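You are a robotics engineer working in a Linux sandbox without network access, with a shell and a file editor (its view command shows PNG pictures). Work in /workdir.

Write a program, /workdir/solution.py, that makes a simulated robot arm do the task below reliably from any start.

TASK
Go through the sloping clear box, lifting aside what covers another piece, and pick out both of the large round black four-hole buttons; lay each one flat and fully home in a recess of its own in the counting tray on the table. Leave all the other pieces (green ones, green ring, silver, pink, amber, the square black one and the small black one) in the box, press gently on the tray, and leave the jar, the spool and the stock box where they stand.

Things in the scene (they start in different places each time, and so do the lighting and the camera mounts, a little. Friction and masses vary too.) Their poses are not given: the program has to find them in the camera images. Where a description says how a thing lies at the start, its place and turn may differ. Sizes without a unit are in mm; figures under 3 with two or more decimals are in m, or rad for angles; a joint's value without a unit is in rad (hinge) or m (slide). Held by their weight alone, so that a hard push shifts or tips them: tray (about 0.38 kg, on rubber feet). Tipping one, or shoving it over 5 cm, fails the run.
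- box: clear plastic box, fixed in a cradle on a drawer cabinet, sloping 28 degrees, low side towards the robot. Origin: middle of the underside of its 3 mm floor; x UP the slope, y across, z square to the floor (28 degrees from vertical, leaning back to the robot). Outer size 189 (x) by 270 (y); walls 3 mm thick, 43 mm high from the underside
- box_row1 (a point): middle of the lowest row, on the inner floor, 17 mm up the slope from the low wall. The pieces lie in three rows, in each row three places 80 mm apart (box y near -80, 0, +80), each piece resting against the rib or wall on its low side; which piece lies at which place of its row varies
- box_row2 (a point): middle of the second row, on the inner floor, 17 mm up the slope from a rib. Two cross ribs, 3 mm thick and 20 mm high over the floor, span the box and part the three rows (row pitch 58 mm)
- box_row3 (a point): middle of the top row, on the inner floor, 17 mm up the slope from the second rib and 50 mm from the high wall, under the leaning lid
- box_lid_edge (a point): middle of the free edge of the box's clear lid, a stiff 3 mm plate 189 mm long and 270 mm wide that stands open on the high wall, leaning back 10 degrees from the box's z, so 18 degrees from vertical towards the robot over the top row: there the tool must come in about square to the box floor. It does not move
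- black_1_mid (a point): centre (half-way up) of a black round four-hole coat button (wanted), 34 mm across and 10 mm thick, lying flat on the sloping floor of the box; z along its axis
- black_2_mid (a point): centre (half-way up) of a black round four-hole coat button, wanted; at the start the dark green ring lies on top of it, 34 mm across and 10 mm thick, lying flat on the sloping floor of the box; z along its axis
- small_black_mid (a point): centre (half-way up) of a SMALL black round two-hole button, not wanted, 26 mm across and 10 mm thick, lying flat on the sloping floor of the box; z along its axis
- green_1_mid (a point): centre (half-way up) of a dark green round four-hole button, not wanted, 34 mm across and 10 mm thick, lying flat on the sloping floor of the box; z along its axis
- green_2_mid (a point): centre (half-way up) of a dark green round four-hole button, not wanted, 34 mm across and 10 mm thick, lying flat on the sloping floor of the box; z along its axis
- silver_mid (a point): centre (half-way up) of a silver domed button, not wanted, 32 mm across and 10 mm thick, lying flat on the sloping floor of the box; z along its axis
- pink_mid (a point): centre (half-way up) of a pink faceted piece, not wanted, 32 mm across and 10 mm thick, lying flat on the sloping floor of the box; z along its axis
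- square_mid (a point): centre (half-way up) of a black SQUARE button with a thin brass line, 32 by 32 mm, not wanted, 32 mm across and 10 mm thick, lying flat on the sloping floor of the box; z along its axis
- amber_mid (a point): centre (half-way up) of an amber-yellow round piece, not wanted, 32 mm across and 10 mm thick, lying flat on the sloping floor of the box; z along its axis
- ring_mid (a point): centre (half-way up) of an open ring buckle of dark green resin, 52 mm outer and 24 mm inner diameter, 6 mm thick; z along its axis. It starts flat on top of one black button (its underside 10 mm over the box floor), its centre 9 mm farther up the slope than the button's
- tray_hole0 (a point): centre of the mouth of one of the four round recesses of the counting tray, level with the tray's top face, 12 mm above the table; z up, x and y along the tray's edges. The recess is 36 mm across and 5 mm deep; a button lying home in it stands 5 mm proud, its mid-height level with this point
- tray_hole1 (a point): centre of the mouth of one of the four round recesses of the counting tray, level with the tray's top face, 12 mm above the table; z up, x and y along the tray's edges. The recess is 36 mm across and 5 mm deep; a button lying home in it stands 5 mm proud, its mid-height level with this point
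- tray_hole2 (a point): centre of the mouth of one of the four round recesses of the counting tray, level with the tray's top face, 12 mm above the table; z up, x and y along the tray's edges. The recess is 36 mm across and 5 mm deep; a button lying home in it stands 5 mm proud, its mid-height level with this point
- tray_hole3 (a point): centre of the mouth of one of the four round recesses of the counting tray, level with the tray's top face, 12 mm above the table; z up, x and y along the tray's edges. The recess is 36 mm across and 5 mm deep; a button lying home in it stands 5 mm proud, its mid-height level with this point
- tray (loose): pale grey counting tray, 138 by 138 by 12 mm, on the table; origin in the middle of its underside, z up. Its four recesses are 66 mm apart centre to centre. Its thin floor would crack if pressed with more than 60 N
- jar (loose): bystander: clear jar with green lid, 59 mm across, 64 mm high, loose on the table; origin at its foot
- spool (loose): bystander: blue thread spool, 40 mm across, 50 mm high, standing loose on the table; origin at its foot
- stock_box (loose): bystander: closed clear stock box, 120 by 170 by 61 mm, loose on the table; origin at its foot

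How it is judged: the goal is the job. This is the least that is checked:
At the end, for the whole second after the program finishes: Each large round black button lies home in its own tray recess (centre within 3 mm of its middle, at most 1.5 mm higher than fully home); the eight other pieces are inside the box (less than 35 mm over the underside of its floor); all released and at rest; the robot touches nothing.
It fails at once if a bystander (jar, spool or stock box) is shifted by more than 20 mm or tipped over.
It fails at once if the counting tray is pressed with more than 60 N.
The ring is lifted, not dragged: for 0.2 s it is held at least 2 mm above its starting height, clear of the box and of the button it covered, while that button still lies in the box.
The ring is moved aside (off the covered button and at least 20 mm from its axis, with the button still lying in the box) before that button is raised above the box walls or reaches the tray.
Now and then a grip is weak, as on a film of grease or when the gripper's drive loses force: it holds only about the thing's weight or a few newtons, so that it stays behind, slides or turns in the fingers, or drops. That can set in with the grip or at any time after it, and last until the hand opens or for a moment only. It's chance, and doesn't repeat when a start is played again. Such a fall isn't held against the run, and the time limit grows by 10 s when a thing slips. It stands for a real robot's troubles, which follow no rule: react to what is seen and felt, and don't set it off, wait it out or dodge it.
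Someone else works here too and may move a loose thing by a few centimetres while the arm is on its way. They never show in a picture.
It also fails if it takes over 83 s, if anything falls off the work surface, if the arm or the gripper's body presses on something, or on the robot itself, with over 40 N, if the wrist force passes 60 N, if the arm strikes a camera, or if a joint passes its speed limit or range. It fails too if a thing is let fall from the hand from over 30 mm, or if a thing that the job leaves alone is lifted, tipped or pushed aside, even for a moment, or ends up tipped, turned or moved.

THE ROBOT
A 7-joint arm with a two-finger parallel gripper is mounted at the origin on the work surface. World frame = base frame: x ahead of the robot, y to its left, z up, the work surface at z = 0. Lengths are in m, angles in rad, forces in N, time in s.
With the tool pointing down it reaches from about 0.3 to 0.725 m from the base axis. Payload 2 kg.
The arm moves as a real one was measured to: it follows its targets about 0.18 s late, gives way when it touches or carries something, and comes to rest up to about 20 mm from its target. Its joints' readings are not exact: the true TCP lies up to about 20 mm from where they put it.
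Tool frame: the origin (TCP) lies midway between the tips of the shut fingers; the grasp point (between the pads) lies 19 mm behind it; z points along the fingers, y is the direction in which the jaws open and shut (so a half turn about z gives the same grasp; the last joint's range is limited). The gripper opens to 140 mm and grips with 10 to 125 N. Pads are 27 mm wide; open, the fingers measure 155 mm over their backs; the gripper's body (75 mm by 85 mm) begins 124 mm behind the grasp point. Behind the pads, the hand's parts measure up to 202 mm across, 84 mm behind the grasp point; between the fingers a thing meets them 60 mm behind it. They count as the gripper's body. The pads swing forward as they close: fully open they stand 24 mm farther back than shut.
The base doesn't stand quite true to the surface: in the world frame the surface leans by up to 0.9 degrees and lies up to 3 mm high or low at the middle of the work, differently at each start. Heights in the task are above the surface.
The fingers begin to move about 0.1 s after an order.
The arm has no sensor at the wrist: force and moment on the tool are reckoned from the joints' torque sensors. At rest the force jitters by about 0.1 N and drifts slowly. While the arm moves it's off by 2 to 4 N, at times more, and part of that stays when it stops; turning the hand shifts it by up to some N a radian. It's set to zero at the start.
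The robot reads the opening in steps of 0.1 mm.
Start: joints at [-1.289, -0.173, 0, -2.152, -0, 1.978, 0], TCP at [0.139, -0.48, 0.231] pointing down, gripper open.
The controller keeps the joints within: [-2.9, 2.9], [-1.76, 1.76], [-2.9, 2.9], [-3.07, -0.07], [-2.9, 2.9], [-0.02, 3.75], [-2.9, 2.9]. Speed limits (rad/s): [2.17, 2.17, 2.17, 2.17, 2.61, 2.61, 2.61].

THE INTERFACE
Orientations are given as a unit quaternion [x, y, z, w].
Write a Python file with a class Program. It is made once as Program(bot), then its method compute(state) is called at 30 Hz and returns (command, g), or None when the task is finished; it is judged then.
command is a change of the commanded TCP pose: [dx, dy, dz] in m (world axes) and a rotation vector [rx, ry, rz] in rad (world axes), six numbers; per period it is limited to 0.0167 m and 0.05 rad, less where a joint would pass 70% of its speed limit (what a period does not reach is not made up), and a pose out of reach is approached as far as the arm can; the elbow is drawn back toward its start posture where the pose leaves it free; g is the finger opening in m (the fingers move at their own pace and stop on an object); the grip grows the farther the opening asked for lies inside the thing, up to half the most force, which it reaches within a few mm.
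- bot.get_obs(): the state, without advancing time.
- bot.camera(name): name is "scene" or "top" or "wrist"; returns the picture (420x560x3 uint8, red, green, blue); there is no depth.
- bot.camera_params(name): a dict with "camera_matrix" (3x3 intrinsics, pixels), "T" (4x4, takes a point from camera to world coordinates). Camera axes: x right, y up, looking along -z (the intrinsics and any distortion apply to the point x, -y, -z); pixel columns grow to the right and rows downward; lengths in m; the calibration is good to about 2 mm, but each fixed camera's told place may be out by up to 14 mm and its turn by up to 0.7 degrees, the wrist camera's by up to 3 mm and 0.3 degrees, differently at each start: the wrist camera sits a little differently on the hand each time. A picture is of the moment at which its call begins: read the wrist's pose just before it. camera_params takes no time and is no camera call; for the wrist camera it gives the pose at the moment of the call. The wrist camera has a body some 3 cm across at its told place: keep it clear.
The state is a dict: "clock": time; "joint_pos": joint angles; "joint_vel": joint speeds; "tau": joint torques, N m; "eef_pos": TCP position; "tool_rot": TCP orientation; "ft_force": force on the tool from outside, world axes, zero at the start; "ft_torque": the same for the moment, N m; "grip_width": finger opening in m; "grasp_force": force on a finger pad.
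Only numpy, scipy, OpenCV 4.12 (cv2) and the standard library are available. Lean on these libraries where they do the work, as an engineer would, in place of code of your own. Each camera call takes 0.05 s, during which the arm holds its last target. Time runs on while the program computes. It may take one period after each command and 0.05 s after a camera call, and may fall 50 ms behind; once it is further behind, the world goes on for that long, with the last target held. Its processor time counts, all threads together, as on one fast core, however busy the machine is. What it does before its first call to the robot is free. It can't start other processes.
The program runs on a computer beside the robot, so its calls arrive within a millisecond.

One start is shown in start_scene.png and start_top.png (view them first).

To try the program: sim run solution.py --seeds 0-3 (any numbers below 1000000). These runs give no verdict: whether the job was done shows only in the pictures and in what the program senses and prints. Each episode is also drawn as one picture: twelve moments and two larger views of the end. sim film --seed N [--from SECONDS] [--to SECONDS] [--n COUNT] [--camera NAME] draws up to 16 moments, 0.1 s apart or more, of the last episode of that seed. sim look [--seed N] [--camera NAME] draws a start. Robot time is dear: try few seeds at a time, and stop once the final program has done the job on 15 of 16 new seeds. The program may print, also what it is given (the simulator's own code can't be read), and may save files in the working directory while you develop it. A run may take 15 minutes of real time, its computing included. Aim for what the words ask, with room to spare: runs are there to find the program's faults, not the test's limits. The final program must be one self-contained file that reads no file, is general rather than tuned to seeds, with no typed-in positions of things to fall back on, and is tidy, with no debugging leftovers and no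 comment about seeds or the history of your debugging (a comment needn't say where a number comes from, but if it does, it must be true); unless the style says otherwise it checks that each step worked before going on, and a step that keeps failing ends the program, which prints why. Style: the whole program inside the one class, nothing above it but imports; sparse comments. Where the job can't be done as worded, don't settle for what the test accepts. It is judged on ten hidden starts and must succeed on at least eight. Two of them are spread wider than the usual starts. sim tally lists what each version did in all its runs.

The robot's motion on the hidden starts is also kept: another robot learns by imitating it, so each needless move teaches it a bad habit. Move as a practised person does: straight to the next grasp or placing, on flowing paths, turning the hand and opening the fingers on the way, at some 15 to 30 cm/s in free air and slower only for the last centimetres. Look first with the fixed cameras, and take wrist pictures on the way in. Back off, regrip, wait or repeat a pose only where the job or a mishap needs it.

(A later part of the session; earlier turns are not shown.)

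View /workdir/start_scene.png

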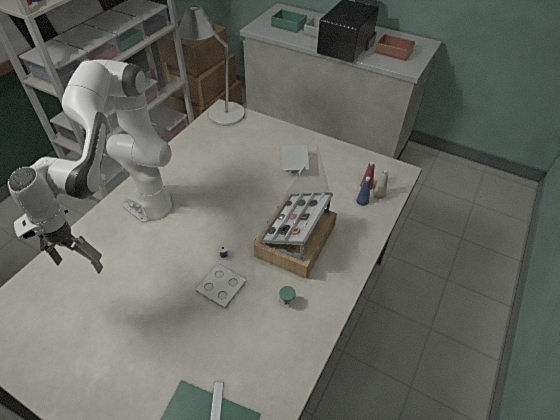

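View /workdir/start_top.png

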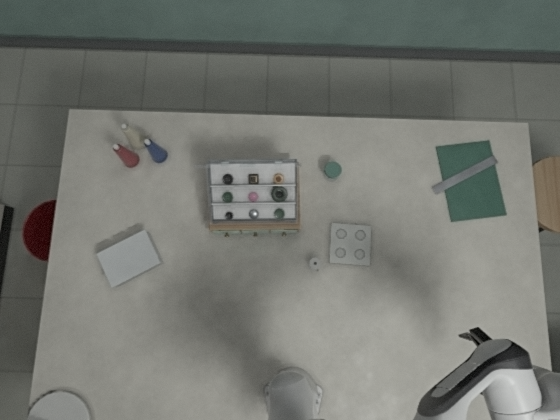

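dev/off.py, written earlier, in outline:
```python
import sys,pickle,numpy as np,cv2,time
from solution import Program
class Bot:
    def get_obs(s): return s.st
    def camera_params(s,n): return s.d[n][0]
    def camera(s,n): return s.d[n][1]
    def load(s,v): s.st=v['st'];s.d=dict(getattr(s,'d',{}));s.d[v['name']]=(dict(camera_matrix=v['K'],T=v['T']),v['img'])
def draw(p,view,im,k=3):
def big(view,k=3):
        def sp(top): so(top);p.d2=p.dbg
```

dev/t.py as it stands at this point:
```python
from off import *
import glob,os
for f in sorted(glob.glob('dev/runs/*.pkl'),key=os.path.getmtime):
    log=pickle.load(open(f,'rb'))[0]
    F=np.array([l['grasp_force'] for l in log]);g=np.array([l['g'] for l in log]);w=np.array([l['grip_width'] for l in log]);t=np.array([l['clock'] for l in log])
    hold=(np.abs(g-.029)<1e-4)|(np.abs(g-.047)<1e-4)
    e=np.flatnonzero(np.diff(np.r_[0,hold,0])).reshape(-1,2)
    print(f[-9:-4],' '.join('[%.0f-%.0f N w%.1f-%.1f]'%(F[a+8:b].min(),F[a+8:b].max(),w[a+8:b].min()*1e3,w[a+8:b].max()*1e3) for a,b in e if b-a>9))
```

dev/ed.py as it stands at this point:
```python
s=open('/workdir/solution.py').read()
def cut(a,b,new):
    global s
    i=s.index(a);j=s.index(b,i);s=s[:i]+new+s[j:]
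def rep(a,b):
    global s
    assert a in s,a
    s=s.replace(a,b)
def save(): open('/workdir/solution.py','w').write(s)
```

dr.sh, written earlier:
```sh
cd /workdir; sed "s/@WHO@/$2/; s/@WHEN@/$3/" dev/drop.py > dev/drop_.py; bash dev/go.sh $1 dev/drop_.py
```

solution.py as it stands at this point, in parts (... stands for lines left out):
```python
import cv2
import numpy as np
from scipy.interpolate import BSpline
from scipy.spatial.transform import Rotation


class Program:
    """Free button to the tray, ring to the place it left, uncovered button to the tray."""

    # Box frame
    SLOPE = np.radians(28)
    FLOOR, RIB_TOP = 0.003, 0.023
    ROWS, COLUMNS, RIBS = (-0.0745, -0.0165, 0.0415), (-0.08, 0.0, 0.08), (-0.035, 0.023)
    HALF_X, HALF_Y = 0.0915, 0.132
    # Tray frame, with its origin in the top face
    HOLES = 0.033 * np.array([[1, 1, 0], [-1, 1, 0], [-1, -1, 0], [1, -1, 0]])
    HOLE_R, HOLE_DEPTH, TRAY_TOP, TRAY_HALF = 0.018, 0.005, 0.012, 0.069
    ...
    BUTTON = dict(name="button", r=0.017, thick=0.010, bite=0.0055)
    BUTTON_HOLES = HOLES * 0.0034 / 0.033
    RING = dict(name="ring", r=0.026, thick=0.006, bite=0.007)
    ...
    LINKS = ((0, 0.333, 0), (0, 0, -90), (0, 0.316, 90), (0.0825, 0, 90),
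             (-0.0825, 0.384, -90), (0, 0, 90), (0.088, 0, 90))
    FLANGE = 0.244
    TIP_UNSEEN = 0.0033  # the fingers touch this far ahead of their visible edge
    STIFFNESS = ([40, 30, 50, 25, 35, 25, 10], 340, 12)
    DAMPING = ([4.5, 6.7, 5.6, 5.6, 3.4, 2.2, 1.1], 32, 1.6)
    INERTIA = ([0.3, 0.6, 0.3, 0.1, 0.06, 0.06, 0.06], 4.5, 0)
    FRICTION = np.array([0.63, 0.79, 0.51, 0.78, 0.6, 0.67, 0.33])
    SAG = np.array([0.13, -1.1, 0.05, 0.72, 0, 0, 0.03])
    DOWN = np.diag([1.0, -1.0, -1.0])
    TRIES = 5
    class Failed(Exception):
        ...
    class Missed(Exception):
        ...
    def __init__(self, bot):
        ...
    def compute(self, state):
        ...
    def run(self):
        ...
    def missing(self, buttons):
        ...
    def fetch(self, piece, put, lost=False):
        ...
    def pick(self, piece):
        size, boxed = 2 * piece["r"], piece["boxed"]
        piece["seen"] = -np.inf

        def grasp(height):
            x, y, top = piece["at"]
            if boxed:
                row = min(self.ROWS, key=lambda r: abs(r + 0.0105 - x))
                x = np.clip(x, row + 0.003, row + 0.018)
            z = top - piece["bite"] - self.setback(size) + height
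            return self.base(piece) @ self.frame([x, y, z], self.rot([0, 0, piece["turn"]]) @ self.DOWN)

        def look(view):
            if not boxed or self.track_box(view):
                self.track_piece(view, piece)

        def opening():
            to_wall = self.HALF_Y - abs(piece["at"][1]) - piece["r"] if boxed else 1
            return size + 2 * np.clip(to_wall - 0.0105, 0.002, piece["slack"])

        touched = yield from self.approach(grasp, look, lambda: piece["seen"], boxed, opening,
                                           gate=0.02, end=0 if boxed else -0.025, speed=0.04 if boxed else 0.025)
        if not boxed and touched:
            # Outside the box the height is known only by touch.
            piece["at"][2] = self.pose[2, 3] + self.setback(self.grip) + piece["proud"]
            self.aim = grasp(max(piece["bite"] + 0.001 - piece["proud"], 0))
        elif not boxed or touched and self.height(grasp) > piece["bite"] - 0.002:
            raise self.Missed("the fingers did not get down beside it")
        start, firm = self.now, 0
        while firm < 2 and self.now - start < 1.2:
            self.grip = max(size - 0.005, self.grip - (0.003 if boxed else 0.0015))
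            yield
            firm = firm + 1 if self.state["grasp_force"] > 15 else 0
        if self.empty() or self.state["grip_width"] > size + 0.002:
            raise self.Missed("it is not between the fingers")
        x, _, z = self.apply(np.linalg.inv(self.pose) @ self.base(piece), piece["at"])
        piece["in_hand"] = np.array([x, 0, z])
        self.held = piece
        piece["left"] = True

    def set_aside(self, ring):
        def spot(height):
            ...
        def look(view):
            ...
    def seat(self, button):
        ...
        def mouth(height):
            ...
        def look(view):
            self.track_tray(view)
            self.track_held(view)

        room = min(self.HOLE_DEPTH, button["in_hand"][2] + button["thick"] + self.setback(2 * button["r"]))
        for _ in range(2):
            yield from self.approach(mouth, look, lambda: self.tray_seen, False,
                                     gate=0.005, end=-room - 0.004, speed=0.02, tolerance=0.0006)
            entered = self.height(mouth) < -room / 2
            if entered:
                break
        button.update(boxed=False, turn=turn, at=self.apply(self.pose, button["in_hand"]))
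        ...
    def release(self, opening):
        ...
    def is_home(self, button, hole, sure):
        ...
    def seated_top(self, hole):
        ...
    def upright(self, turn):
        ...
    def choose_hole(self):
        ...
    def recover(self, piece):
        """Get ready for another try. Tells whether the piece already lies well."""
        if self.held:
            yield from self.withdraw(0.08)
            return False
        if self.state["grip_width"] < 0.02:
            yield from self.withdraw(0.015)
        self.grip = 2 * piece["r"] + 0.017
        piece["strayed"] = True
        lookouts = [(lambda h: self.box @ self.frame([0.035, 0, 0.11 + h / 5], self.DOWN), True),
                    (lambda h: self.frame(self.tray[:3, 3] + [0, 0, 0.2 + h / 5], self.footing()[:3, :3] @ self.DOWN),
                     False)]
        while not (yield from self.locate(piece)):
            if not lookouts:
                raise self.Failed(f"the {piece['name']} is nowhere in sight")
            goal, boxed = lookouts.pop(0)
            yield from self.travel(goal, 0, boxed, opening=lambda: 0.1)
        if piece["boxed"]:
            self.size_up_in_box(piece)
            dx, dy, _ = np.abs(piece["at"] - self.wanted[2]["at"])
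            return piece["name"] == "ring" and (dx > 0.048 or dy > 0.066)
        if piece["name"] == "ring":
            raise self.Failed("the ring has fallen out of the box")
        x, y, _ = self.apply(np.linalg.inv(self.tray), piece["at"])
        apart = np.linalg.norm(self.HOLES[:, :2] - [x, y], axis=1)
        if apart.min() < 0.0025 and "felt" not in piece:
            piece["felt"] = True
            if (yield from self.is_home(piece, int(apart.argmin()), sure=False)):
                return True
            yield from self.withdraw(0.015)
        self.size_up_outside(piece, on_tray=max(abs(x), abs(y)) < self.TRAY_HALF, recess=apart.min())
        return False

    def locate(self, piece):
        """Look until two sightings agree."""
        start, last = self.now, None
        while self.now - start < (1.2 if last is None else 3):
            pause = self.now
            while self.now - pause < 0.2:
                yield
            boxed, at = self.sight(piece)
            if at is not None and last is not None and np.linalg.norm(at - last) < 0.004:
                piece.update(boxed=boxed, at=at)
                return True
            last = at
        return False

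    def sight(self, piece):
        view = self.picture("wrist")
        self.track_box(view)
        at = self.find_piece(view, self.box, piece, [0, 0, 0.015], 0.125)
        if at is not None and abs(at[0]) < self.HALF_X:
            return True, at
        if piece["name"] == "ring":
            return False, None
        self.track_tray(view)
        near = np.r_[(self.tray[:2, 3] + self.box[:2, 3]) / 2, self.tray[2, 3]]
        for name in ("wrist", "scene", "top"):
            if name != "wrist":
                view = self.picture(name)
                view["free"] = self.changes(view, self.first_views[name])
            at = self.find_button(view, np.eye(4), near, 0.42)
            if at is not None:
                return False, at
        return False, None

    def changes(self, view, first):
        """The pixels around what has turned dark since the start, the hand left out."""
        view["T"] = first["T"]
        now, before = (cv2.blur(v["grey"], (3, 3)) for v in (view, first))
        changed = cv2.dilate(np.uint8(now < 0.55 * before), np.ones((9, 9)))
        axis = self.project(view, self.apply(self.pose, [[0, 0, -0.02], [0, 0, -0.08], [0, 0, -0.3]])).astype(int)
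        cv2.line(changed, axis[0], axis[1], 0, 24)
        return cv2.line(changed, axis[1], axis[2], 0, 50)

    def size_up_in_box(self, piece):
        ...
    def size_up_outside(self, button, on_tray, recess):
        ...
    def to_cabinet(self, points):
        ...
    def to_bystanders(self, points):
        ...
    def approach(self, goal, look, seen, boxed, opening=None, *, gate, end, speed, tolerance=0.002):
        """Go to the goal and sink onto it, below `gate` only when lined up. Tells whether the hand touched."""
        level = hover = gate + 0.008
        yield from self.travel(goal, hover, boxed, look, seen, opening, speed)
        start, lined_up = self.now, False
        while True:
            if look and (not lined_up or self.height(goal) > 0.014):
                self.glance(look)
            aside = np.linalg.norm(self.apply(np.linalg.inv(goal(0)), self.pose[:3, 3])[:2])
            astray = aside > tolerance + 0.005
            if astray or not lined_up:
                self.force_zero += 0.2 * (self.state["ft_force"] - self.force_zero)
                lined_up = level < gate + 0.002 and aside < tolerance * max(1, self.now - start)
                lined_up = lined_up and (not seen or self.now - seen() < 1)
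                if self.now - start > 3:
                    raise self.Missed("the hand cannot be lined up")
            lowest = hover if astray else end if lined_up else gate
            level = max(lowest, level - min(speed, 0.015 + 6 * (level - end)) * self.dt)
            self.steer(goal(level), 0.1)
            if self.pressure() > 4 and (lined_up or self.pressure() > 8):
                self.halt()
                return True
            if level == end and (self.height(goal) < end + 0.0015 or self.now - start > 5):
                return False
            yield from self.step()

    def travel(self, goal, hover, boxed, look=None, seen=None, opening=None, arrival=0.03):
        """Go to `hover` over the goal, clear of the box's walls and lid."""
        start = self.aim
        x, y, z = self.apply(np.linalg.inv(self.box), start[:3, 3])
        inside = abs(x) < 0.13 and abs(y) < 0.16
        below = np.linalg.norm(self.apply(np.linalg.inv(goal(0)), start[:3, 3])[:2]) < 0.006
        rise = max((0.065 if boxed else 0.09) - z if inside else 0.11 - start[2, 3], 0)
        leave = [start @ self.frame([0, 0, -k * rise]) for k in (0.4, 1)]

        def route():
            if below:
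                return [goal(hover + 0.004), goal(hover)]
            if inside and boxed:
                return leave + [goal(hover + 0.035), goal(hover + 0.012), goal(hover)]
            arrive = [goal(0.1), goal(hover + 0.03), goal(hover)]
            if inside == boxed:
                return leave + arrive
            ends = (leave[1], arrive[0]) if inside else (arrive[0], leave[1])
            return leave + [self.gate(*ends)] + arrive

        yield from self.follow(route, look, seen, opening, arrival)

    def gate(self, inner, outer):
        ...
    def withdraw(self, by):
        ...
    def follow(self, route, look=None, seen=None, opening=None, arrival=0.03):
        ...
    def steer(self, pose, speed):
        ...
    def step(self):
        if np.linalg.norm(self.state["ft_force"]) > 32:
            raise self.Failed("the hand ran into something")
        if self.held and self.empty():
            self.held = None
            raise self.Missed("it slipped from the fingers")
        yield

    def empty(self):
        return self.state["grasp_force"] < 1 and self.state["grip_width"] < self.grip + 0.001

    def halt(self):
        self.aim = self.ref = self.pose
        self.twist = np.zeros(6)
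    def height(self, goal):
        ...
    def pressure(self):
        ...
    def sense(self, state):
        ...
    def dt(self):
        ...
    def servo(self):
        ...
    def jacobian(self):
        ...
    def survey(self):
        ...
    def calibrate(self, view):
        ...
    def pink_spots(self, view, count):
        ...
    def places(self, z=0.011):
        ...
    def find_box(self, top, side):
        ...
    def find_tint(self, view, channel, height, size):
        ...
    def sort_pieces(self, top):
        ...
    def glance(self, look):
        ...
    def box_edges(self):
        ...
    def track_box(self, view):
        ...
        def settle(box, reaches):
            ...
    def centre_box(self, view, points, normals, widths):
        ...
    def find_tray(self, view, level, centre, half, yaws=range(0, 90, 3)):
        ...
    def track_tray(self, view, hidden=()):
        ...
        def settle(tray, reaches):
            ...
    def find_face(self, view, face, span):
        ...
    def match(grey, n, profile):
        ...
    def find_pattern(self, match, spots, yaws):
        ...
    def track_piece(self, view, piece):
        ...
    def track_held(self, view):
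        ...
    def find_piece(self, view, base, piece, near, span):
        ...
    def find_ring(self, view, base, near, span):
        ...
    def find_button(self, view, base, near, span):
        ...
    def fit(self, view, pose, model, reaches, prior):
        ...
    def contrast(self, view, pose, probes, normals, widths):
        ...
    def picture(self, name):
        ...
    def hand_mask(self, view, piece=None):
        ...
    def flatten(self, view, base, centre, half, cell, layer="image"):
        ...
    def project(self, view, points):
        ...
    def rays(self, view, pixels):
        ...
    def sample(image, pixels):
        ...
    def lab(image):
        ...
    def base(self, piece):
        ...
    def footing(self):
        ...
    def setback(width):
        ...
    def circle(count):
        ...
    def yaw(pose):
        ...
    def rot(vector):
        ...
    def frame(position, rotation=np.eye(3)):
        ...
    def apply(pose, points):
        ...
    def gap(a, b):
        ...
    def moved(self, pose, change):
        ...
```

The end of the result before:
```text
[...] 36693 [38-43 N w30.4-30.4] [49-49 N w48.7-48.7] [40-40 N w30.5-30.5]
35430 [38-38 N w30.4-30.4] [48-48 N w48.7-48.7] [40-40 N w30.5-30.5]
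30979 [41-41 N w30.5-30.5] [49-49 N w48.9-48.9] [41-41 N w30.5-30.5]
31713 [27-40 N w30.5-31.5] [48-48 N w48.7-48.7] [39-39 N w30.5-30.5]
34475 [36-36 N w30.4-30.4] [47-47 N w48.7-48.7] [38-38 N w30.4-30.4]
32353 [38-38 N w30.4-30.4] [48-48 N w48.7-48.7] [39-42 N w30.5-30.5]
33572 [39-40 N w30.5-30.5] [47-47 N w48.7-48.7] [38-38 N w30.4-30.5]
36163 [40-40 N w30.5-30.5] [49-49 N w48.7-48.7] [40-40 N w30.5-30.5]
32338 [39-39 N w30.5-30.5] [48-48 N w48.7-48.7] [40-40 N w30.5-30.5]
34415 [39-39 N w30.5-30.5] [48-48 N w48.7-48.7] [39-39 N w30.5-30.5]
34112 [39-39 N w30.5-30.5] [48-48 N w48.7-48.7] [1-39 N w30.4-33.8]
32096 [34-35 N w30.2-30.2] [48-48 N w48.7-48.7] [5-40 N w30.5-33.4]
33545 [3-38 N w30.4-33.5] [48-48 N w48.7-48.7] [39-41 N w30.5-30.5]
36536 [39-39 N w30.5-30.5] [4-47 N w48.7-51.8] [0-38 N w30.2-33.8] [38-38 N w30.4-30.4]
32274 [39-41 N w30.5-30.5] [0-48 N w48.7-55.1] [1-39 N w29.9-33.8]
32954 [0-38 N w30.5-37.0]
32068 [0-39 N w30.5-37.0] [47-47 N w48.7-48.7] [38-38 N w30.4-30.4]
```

```bash
cd /workdir && cat > dev/t.py <<'E'
from off import *
np.set_printoptions(precision=2)
for f in '32563 31713 34112 32096 32274 36536'.split():
    log=pickle.load(open(f'dev/runs/{f}.pkl','rb'))[0]
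    F=np.array([l['grasp_force'] for l in log]);g=np.array([l['g'] for l in log]);w=np.array([l['grip_width'] for l in log]);t=np.array([l['clock'] for l in log])
    hold=(np.abs(g-.029)<1e-4)
    for a,b in np.flatnonzero(np.diff(np.r_[0,hold,0])).reshape(-1,2):
        if b-a>9 and F[a+8:b].min()<30:
            print(f,'%.1f-%.1f'%(t[a],t[b-1]),' '.join('%.1f/%.1f'%(F[i],w[i]*1e3) for i in range(a,b,3)))
E
python3 dev/t.py
```

```text
32563 5.8-10.8 0.0/39.5 28.9/31.3 39.8/30.5 39.6/30.5 39.6/30.5 39.6/30.5 39.6/30.5 39.6/30.5 16.7/32.2 1.1/33.8 32.6/30.8 36.3/30.4 36.3/30.4 36.2/30.4 36.2/30.4 36.2/30.4 36.2/30.4 36.2/30.4 36.2/30.4 36.2/30.4 36.2/30.4 36.2/30.4 36.2/30.4 36.2/30.4 36.2/30.4 36.2/30.4 36.2/30.4 36.2/30.4 36.2/30.4 36.2/30.4 36.2/30.4 36.2/30.4 36.2/30.4 36.2/30.4 36.2/30.4 36.2/30.4 36.2/30.4 36.2/30.4 36.2/30.4 36.2/30.4 36.2/30.4 36.2/30.4 36.2/30.4 36.2/30.4 36.2/30.4 36.3/30.4
31713 5.4-9.6 0.0/40.4 20.4/32.0 40.3/30.5 40.3/30.5 40.2/30.5 40.2/30.5 28.8/31.3 27.4/31.5 27.3/31.5 27.3/31.5 27.3/31.5 27.3/31.5 27.3/31.5 27.3/31.5 27.3/31.5 27.3/31.5 27.3/31.5 27.3/31.5 27.3/31.5 27.3/31.5 27.3/31.5 27.3/31.5 27.3/31.5 27.3/31.5 27.3/31.5 27.3/31.5 27.3/31.5 27.3/31.5 27.3/31.5 27.3/31.5 27.3/31.5 27.3/31.5 27.3/31.5 27.3/31.5 27.3/31.5 27.3/31.5 27.3/31.5 27.3/31.5
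34112 18.4-22.2 0.0/40.4 19.7/32.0 39.0/30.5 39.0/30.5 39.0/30.5 38.8/30.5 11.5/32.7 1.0/33.8 36.1/30.4 36.4/30.4 36.4/30.4 36.4/30.4 36.4/30.4 36.4/30.4 36.4/30.4 36.4/30.4 36.4/30.4 36.4/30.4 36.4/30.4 36.4/30.4 36.4/30.4 36.4/30.4 36.4/30.4 36.4/30.4 36.4/30.4 36.4/30.4 36.4/30.4 36.4/30.4 36.4/30.4 36.4/30.4 36.4/30.4 36.4/30.4 36.7/30.4 36.7/30.4 36.8/30.4
32096 23.4-27.9 0.0/40.4 20.4/32.0 40.3/30.5 40.0/30.5 6.2/33.3 4.9/33.4 4.8/33.4 4.8/33.4 4.8/33.4 4.8/33.4 4.8/33.4 4.8/33.4 4.8/33.4 4.8/33.4 4.8/33.4 4.8/33.4 4.8/33.4 4.8/33.4 4.8/33.4 4.8/33.4 4.8/33.4 4.8/33.4 4.8/33.4 4.8/33.4 4.8/33.4 4.8/33.4 4.8/33.4 4.8/33.4 4.8/33.4 4.8/33.4 4.8/33.4 4.8/33.4 4.8/33.4 4.8/33.4 4.8/33.4 4.8/33.4 4.8/33.4 4.8/33.4 4.8/33.4 4.8/33.4 4.8/33.4 4.8/33.4
32274 18.2-23.5 0.0/40.4 19.7/32.0 39.0/30.5 39.0/30.5 39.0/30.5 38.9/30.5 15.0/32.3 1.1/33.8 24.3/29.9 24.1/29.9 24.1/29.9 24.1/29.9 24.1/29.9 24.1/29.9 24.1/29.9 24.1/29.9 24.1/29.9 24.1/29.9 24.1/29.9 24.1/29.9 24.1/29.9 24.2/29.9 24.2/29.9 24.2/29.9 24.2/29.9 24.2/29.9 24.2/29.9 24.2/29.9 24.2/29.9 24.2/29.9 24.2/29.9 24.2/29.9 25.3/29.9 26.1/29.9 26.4/29.9 26.8/29.9 26.0/29.9 24.0/29.9 24.2/29.9 24.2/29.9 24.2/29.9 24.2/29.9 24.2/29.9 24.2/29.9 24.2/29.9 24.7/29.9 26.2/29.9
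36536 17.9-18.4 0.0/40.4 19.0/32.0 37.9/30.4 37.7/30.4 3.4/33.5 0.0/33.4
```

```bash
cd /workdir/dev && cat > e1.py <<'E'
from ed import *
rep('''        leave = [start @ self.frame([0, 0, -k * rise]) for k in (0.4, 1)]
''','''        lifts = rise * np.array([0.4, 1])
        # A button goes up plumb as far as the lid allows, so that it falls back in its place if it slips.
        plumb = inside and self.held and self.held["name"] == "button"
        shifts = plumb * np.clip(0.056 - x + np.tan(self.LID_LEAN) * lifts, 0, np.tan(self.SLOPE) * lifts)
        leave = [start @ self.frame([shift, 0, -lift]) for shift, lift in zip(shifts, lifts)]
'''.replace('plumb = inside and self.held and self.held["name"] == "button"','plumb = bool(inside and self.held and self.held["boxed"] and not boxed)'))
rep("SLOPE = np.radians(28)","SLOPE, LID_LEAN = np.radians([28, 10])")
rep('''> 32:
            raise self.Failed("the hand ran into something")
''','''> 25:
            self.halt()
            yield from self.pause(0.4)
            raise self.Failed("the hand ran into something")
        if self.held and self.state["grasp_force"] < 10:
            self.held["loosened"] = True
''')
rep('''    def empty(self):''','''    def pause(self, seconds):
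        start = self.now
        while self.now - start < seconds:
            yield

    def empty(self):''')
rep('''            pause = self.now
            while self.now - pause < 0.2:
                yield
''','''            yield from self.pause(0.2)
''')
rep('''        piece["in_hand"] = np.array([x, 0, z])
        self.held = piece
        piece["left"] = True
''','''        piece.update(in_hand=np.array([x, 0, z]), left=True, loosened=False)
        self.held = piece
''')
rep('''            if entered:
                break
''','''            # A button that has turned in the fingers touches early however well it is aimed.
            if entered or button["loosened"]:
                break
''')
rep('''            raise self.Failed("the ring has fallen out of the box")
''','''            raise self.Failed("the ring has fallen out of the box")
        if self.to_cabinet(np.linspace(self.tray[:3, 3], piece["at"])).min() < 0.03:
            raise self.Failed("the button has fallen where the box is in the hand's way")
''')
rep('''        if piece["name"] == "ring":
            raise self.Failed("the ring has fallen out of the box")
''','')
rep('''        """The pixels around what has turned dark since the start, the hand left out."""''','''        """The pixels around what has turned dark since the start, the box and the hand left out."""''')
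rep('''        axis = self.project(view, self.apply(self.pose''','''        corners = [[x, y, z] for x in (-0.095, 0.095) for y in (-0.135, 0.135) for z in (0, 0.043)]
        cv2.fillConvexPoly(changed, cv2.convexHull(np.int32(self.project(view, self.apply(self.box, corners)))), 0)
        axis = self.project(view, self.apply(self.pose''')
rep('''is nowhere in sight")''','''is not seen lying flat anywhere")''')
save()
E
python3 e1.py; cd ..; bash dev/dr.sh 25 0 'd>.025'; bash dev/dr.sh 26 2 'd>.045';  bash dev/dr.sh 27 0 'b[1]<-.27'; python3 dev/clear.py 3
```

```text
seed 25: ran (9.5 s, 0.58 s of it while the program computed)
  peaks (forces smoothed over 0.04 s; joint_speed as a share of its limit): {'wrist_N': 4.04, 'joint_speed': 0.3}
  printed:
    4.8 lower 0.9s touched=0 off [-0.1 -0.2  1.1] at [ 41.6 -76.2  13. ]
    INJECT 5.6 [ 57.6 -76.2  30.6] [167.  290.6 199.1]
    6.0 s, button: it slipped from the fingers
      6.5 sight False [160.8  -7.5  26.9]
      6.9 sight False [518.9 -82.2  25.2]
      7.3 sight False [158.9 -10.3  24.9]
      7.7 sight False [518.9 -82.3  24.8]
      8.2 sight False [518.9 -82.3  24.8]
    Stopped: the button has fallen where the box is in the hand's way
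    log 33638 []
seed 25 drawn, picture: /workdir/pics/film_58_25.png
1 run
seed 26: ran (23.65 s, 0.43 s of it while the program computed)
  peaks (forces smoothed over 0.04 s; joint_speed as a share of its limit): {'wrist_N': 9.11, 'joint_speed': 0.37}
  printed:
    /workdir/dev/logged.py:732: RuntimeWarning: invalid value encountered in divide
      centres = [np.tensordot(w, grid) / w.sum() for w in weights]
    4.8 lower 1.1s touched=1 off [-0.1  0.4  1.8] at [ 42.6 -76.5  13. ]
    10.0 lower 1.8s touched=1 off [ 0.3  0.1 -7.5] hand [-2.1 -0.2 -3.1]
      home True {'sure': True} [-0.  -0.3  0. ] [9.5 9.2 9.3 8.1]
    14.3 lower 0.9s touched=0 off [-0.1 -0.1  0.5] at [-6.7  1.3 19. ]
    17.2 lower 1.4s touched=1 off [-0.2  0.4  2. ] hand [-2.4  0.  -9.8]
    19.6 lower 0.9s touched=0 off [-0.1 -0.6  0.7] at [-16.3   3.2  13. ]
    INJECT 20.6 [10.8  4.  49.4] [497.   15.1 193.3]
    21.0 s, button: it slipped from the fingers
      21.4 sight False [496.2 -25.6  20.3]
      21.8 sight False [498.6 -29.3  20.3]
      22.3 sight False [499.  -29.1  20.3]
    Stopped: the button has fallen where the box is in the hand's way
    log 34792 []
seed 26 drawn, picture: /workdir/pics/film_59_26.png
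1 run
seed 27: ran (24.43 s, 0.3 s of it while the program computed)
  peaks (forces smoothed over 0.04 s; joint_speed as a share of its limit): {'wrist_N': 6.89, 'joint_speed': 0.42}; upsets: ['tray was moved 32 mm at 6.9 s']
  printed:
    5.2 lower 0.9s touched=0 off [-0.1 -0.1  1.2] at [41.3  1.7 13. ]
    9.4 lower 1.1s touched=1 off [ 0.1 -0.1 -4.4] hand [-3.6 -0.  -6.6]
      home True {'sure': True} [-0.2 -0.3  0. ] [8.8 8.8 9.3 9.5]
    12.9 lower 0.9s touched=0 off [ 0.1 -0.6  1.5] at [ -7.2 -83.   19. ]
    15.4 lower 1.0s touched=0 off [-0.1 -0.3  0.7] hand [-0.7 -0.1 -9.4]
    17.8 lower 0.9s touched=0 off [-0.1  0.3  0.7] at [-16.7 -82.3  13. ]
    21.8 lower 1.1s touched=1 off [ 0.1 -0.1 -3.7] hand [-3.4 -0.1 -6.6]
      home True {'sure': True} [-0.  -0.3  0. ] [9.3 9.5 9.7 9.1]
    Both buttons lie in the tray.
    log 31614 [(False, None), (True, array([ 0. , -0.3]))]
seed 27 drawn, picture: /workdir/pics/film_60_27.png
1 run
33638 pad-lid 16@5.7 pad-wall 16@5.7 pad-rib 6@4.5 low-lid 12@5.7 low-wall 12@5.7 fing-lid 20@5.7 fing-wall 24@5.0 body-lid 12@5.7 q4 -2.65 q6 2.80 q7 0.51
34792 pad-lid 17@5.7 pad-wall 16@17.9 pad-rib 5@4.6 low-lid 13@5.8 low-wall 13@5.8 fing-lid 17@17.7 fing-wall 20@17.5 body-lid 9@17.7 link-lid 20@17.5 q4 -2.59 q6 2.88 q7 1.02
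31614 pad-lid 16@6.1 pad-wall 9@12.1 pad-rib 6@17.6 low-lid 12@6.1 low-wall 12@6.1 fing-lid 18@15.9 fing-wall 23@18.0 body-lid 10@15.9 link-lid 20@15.7 q4 -2.67 q6 2.93 q7 0.59
```

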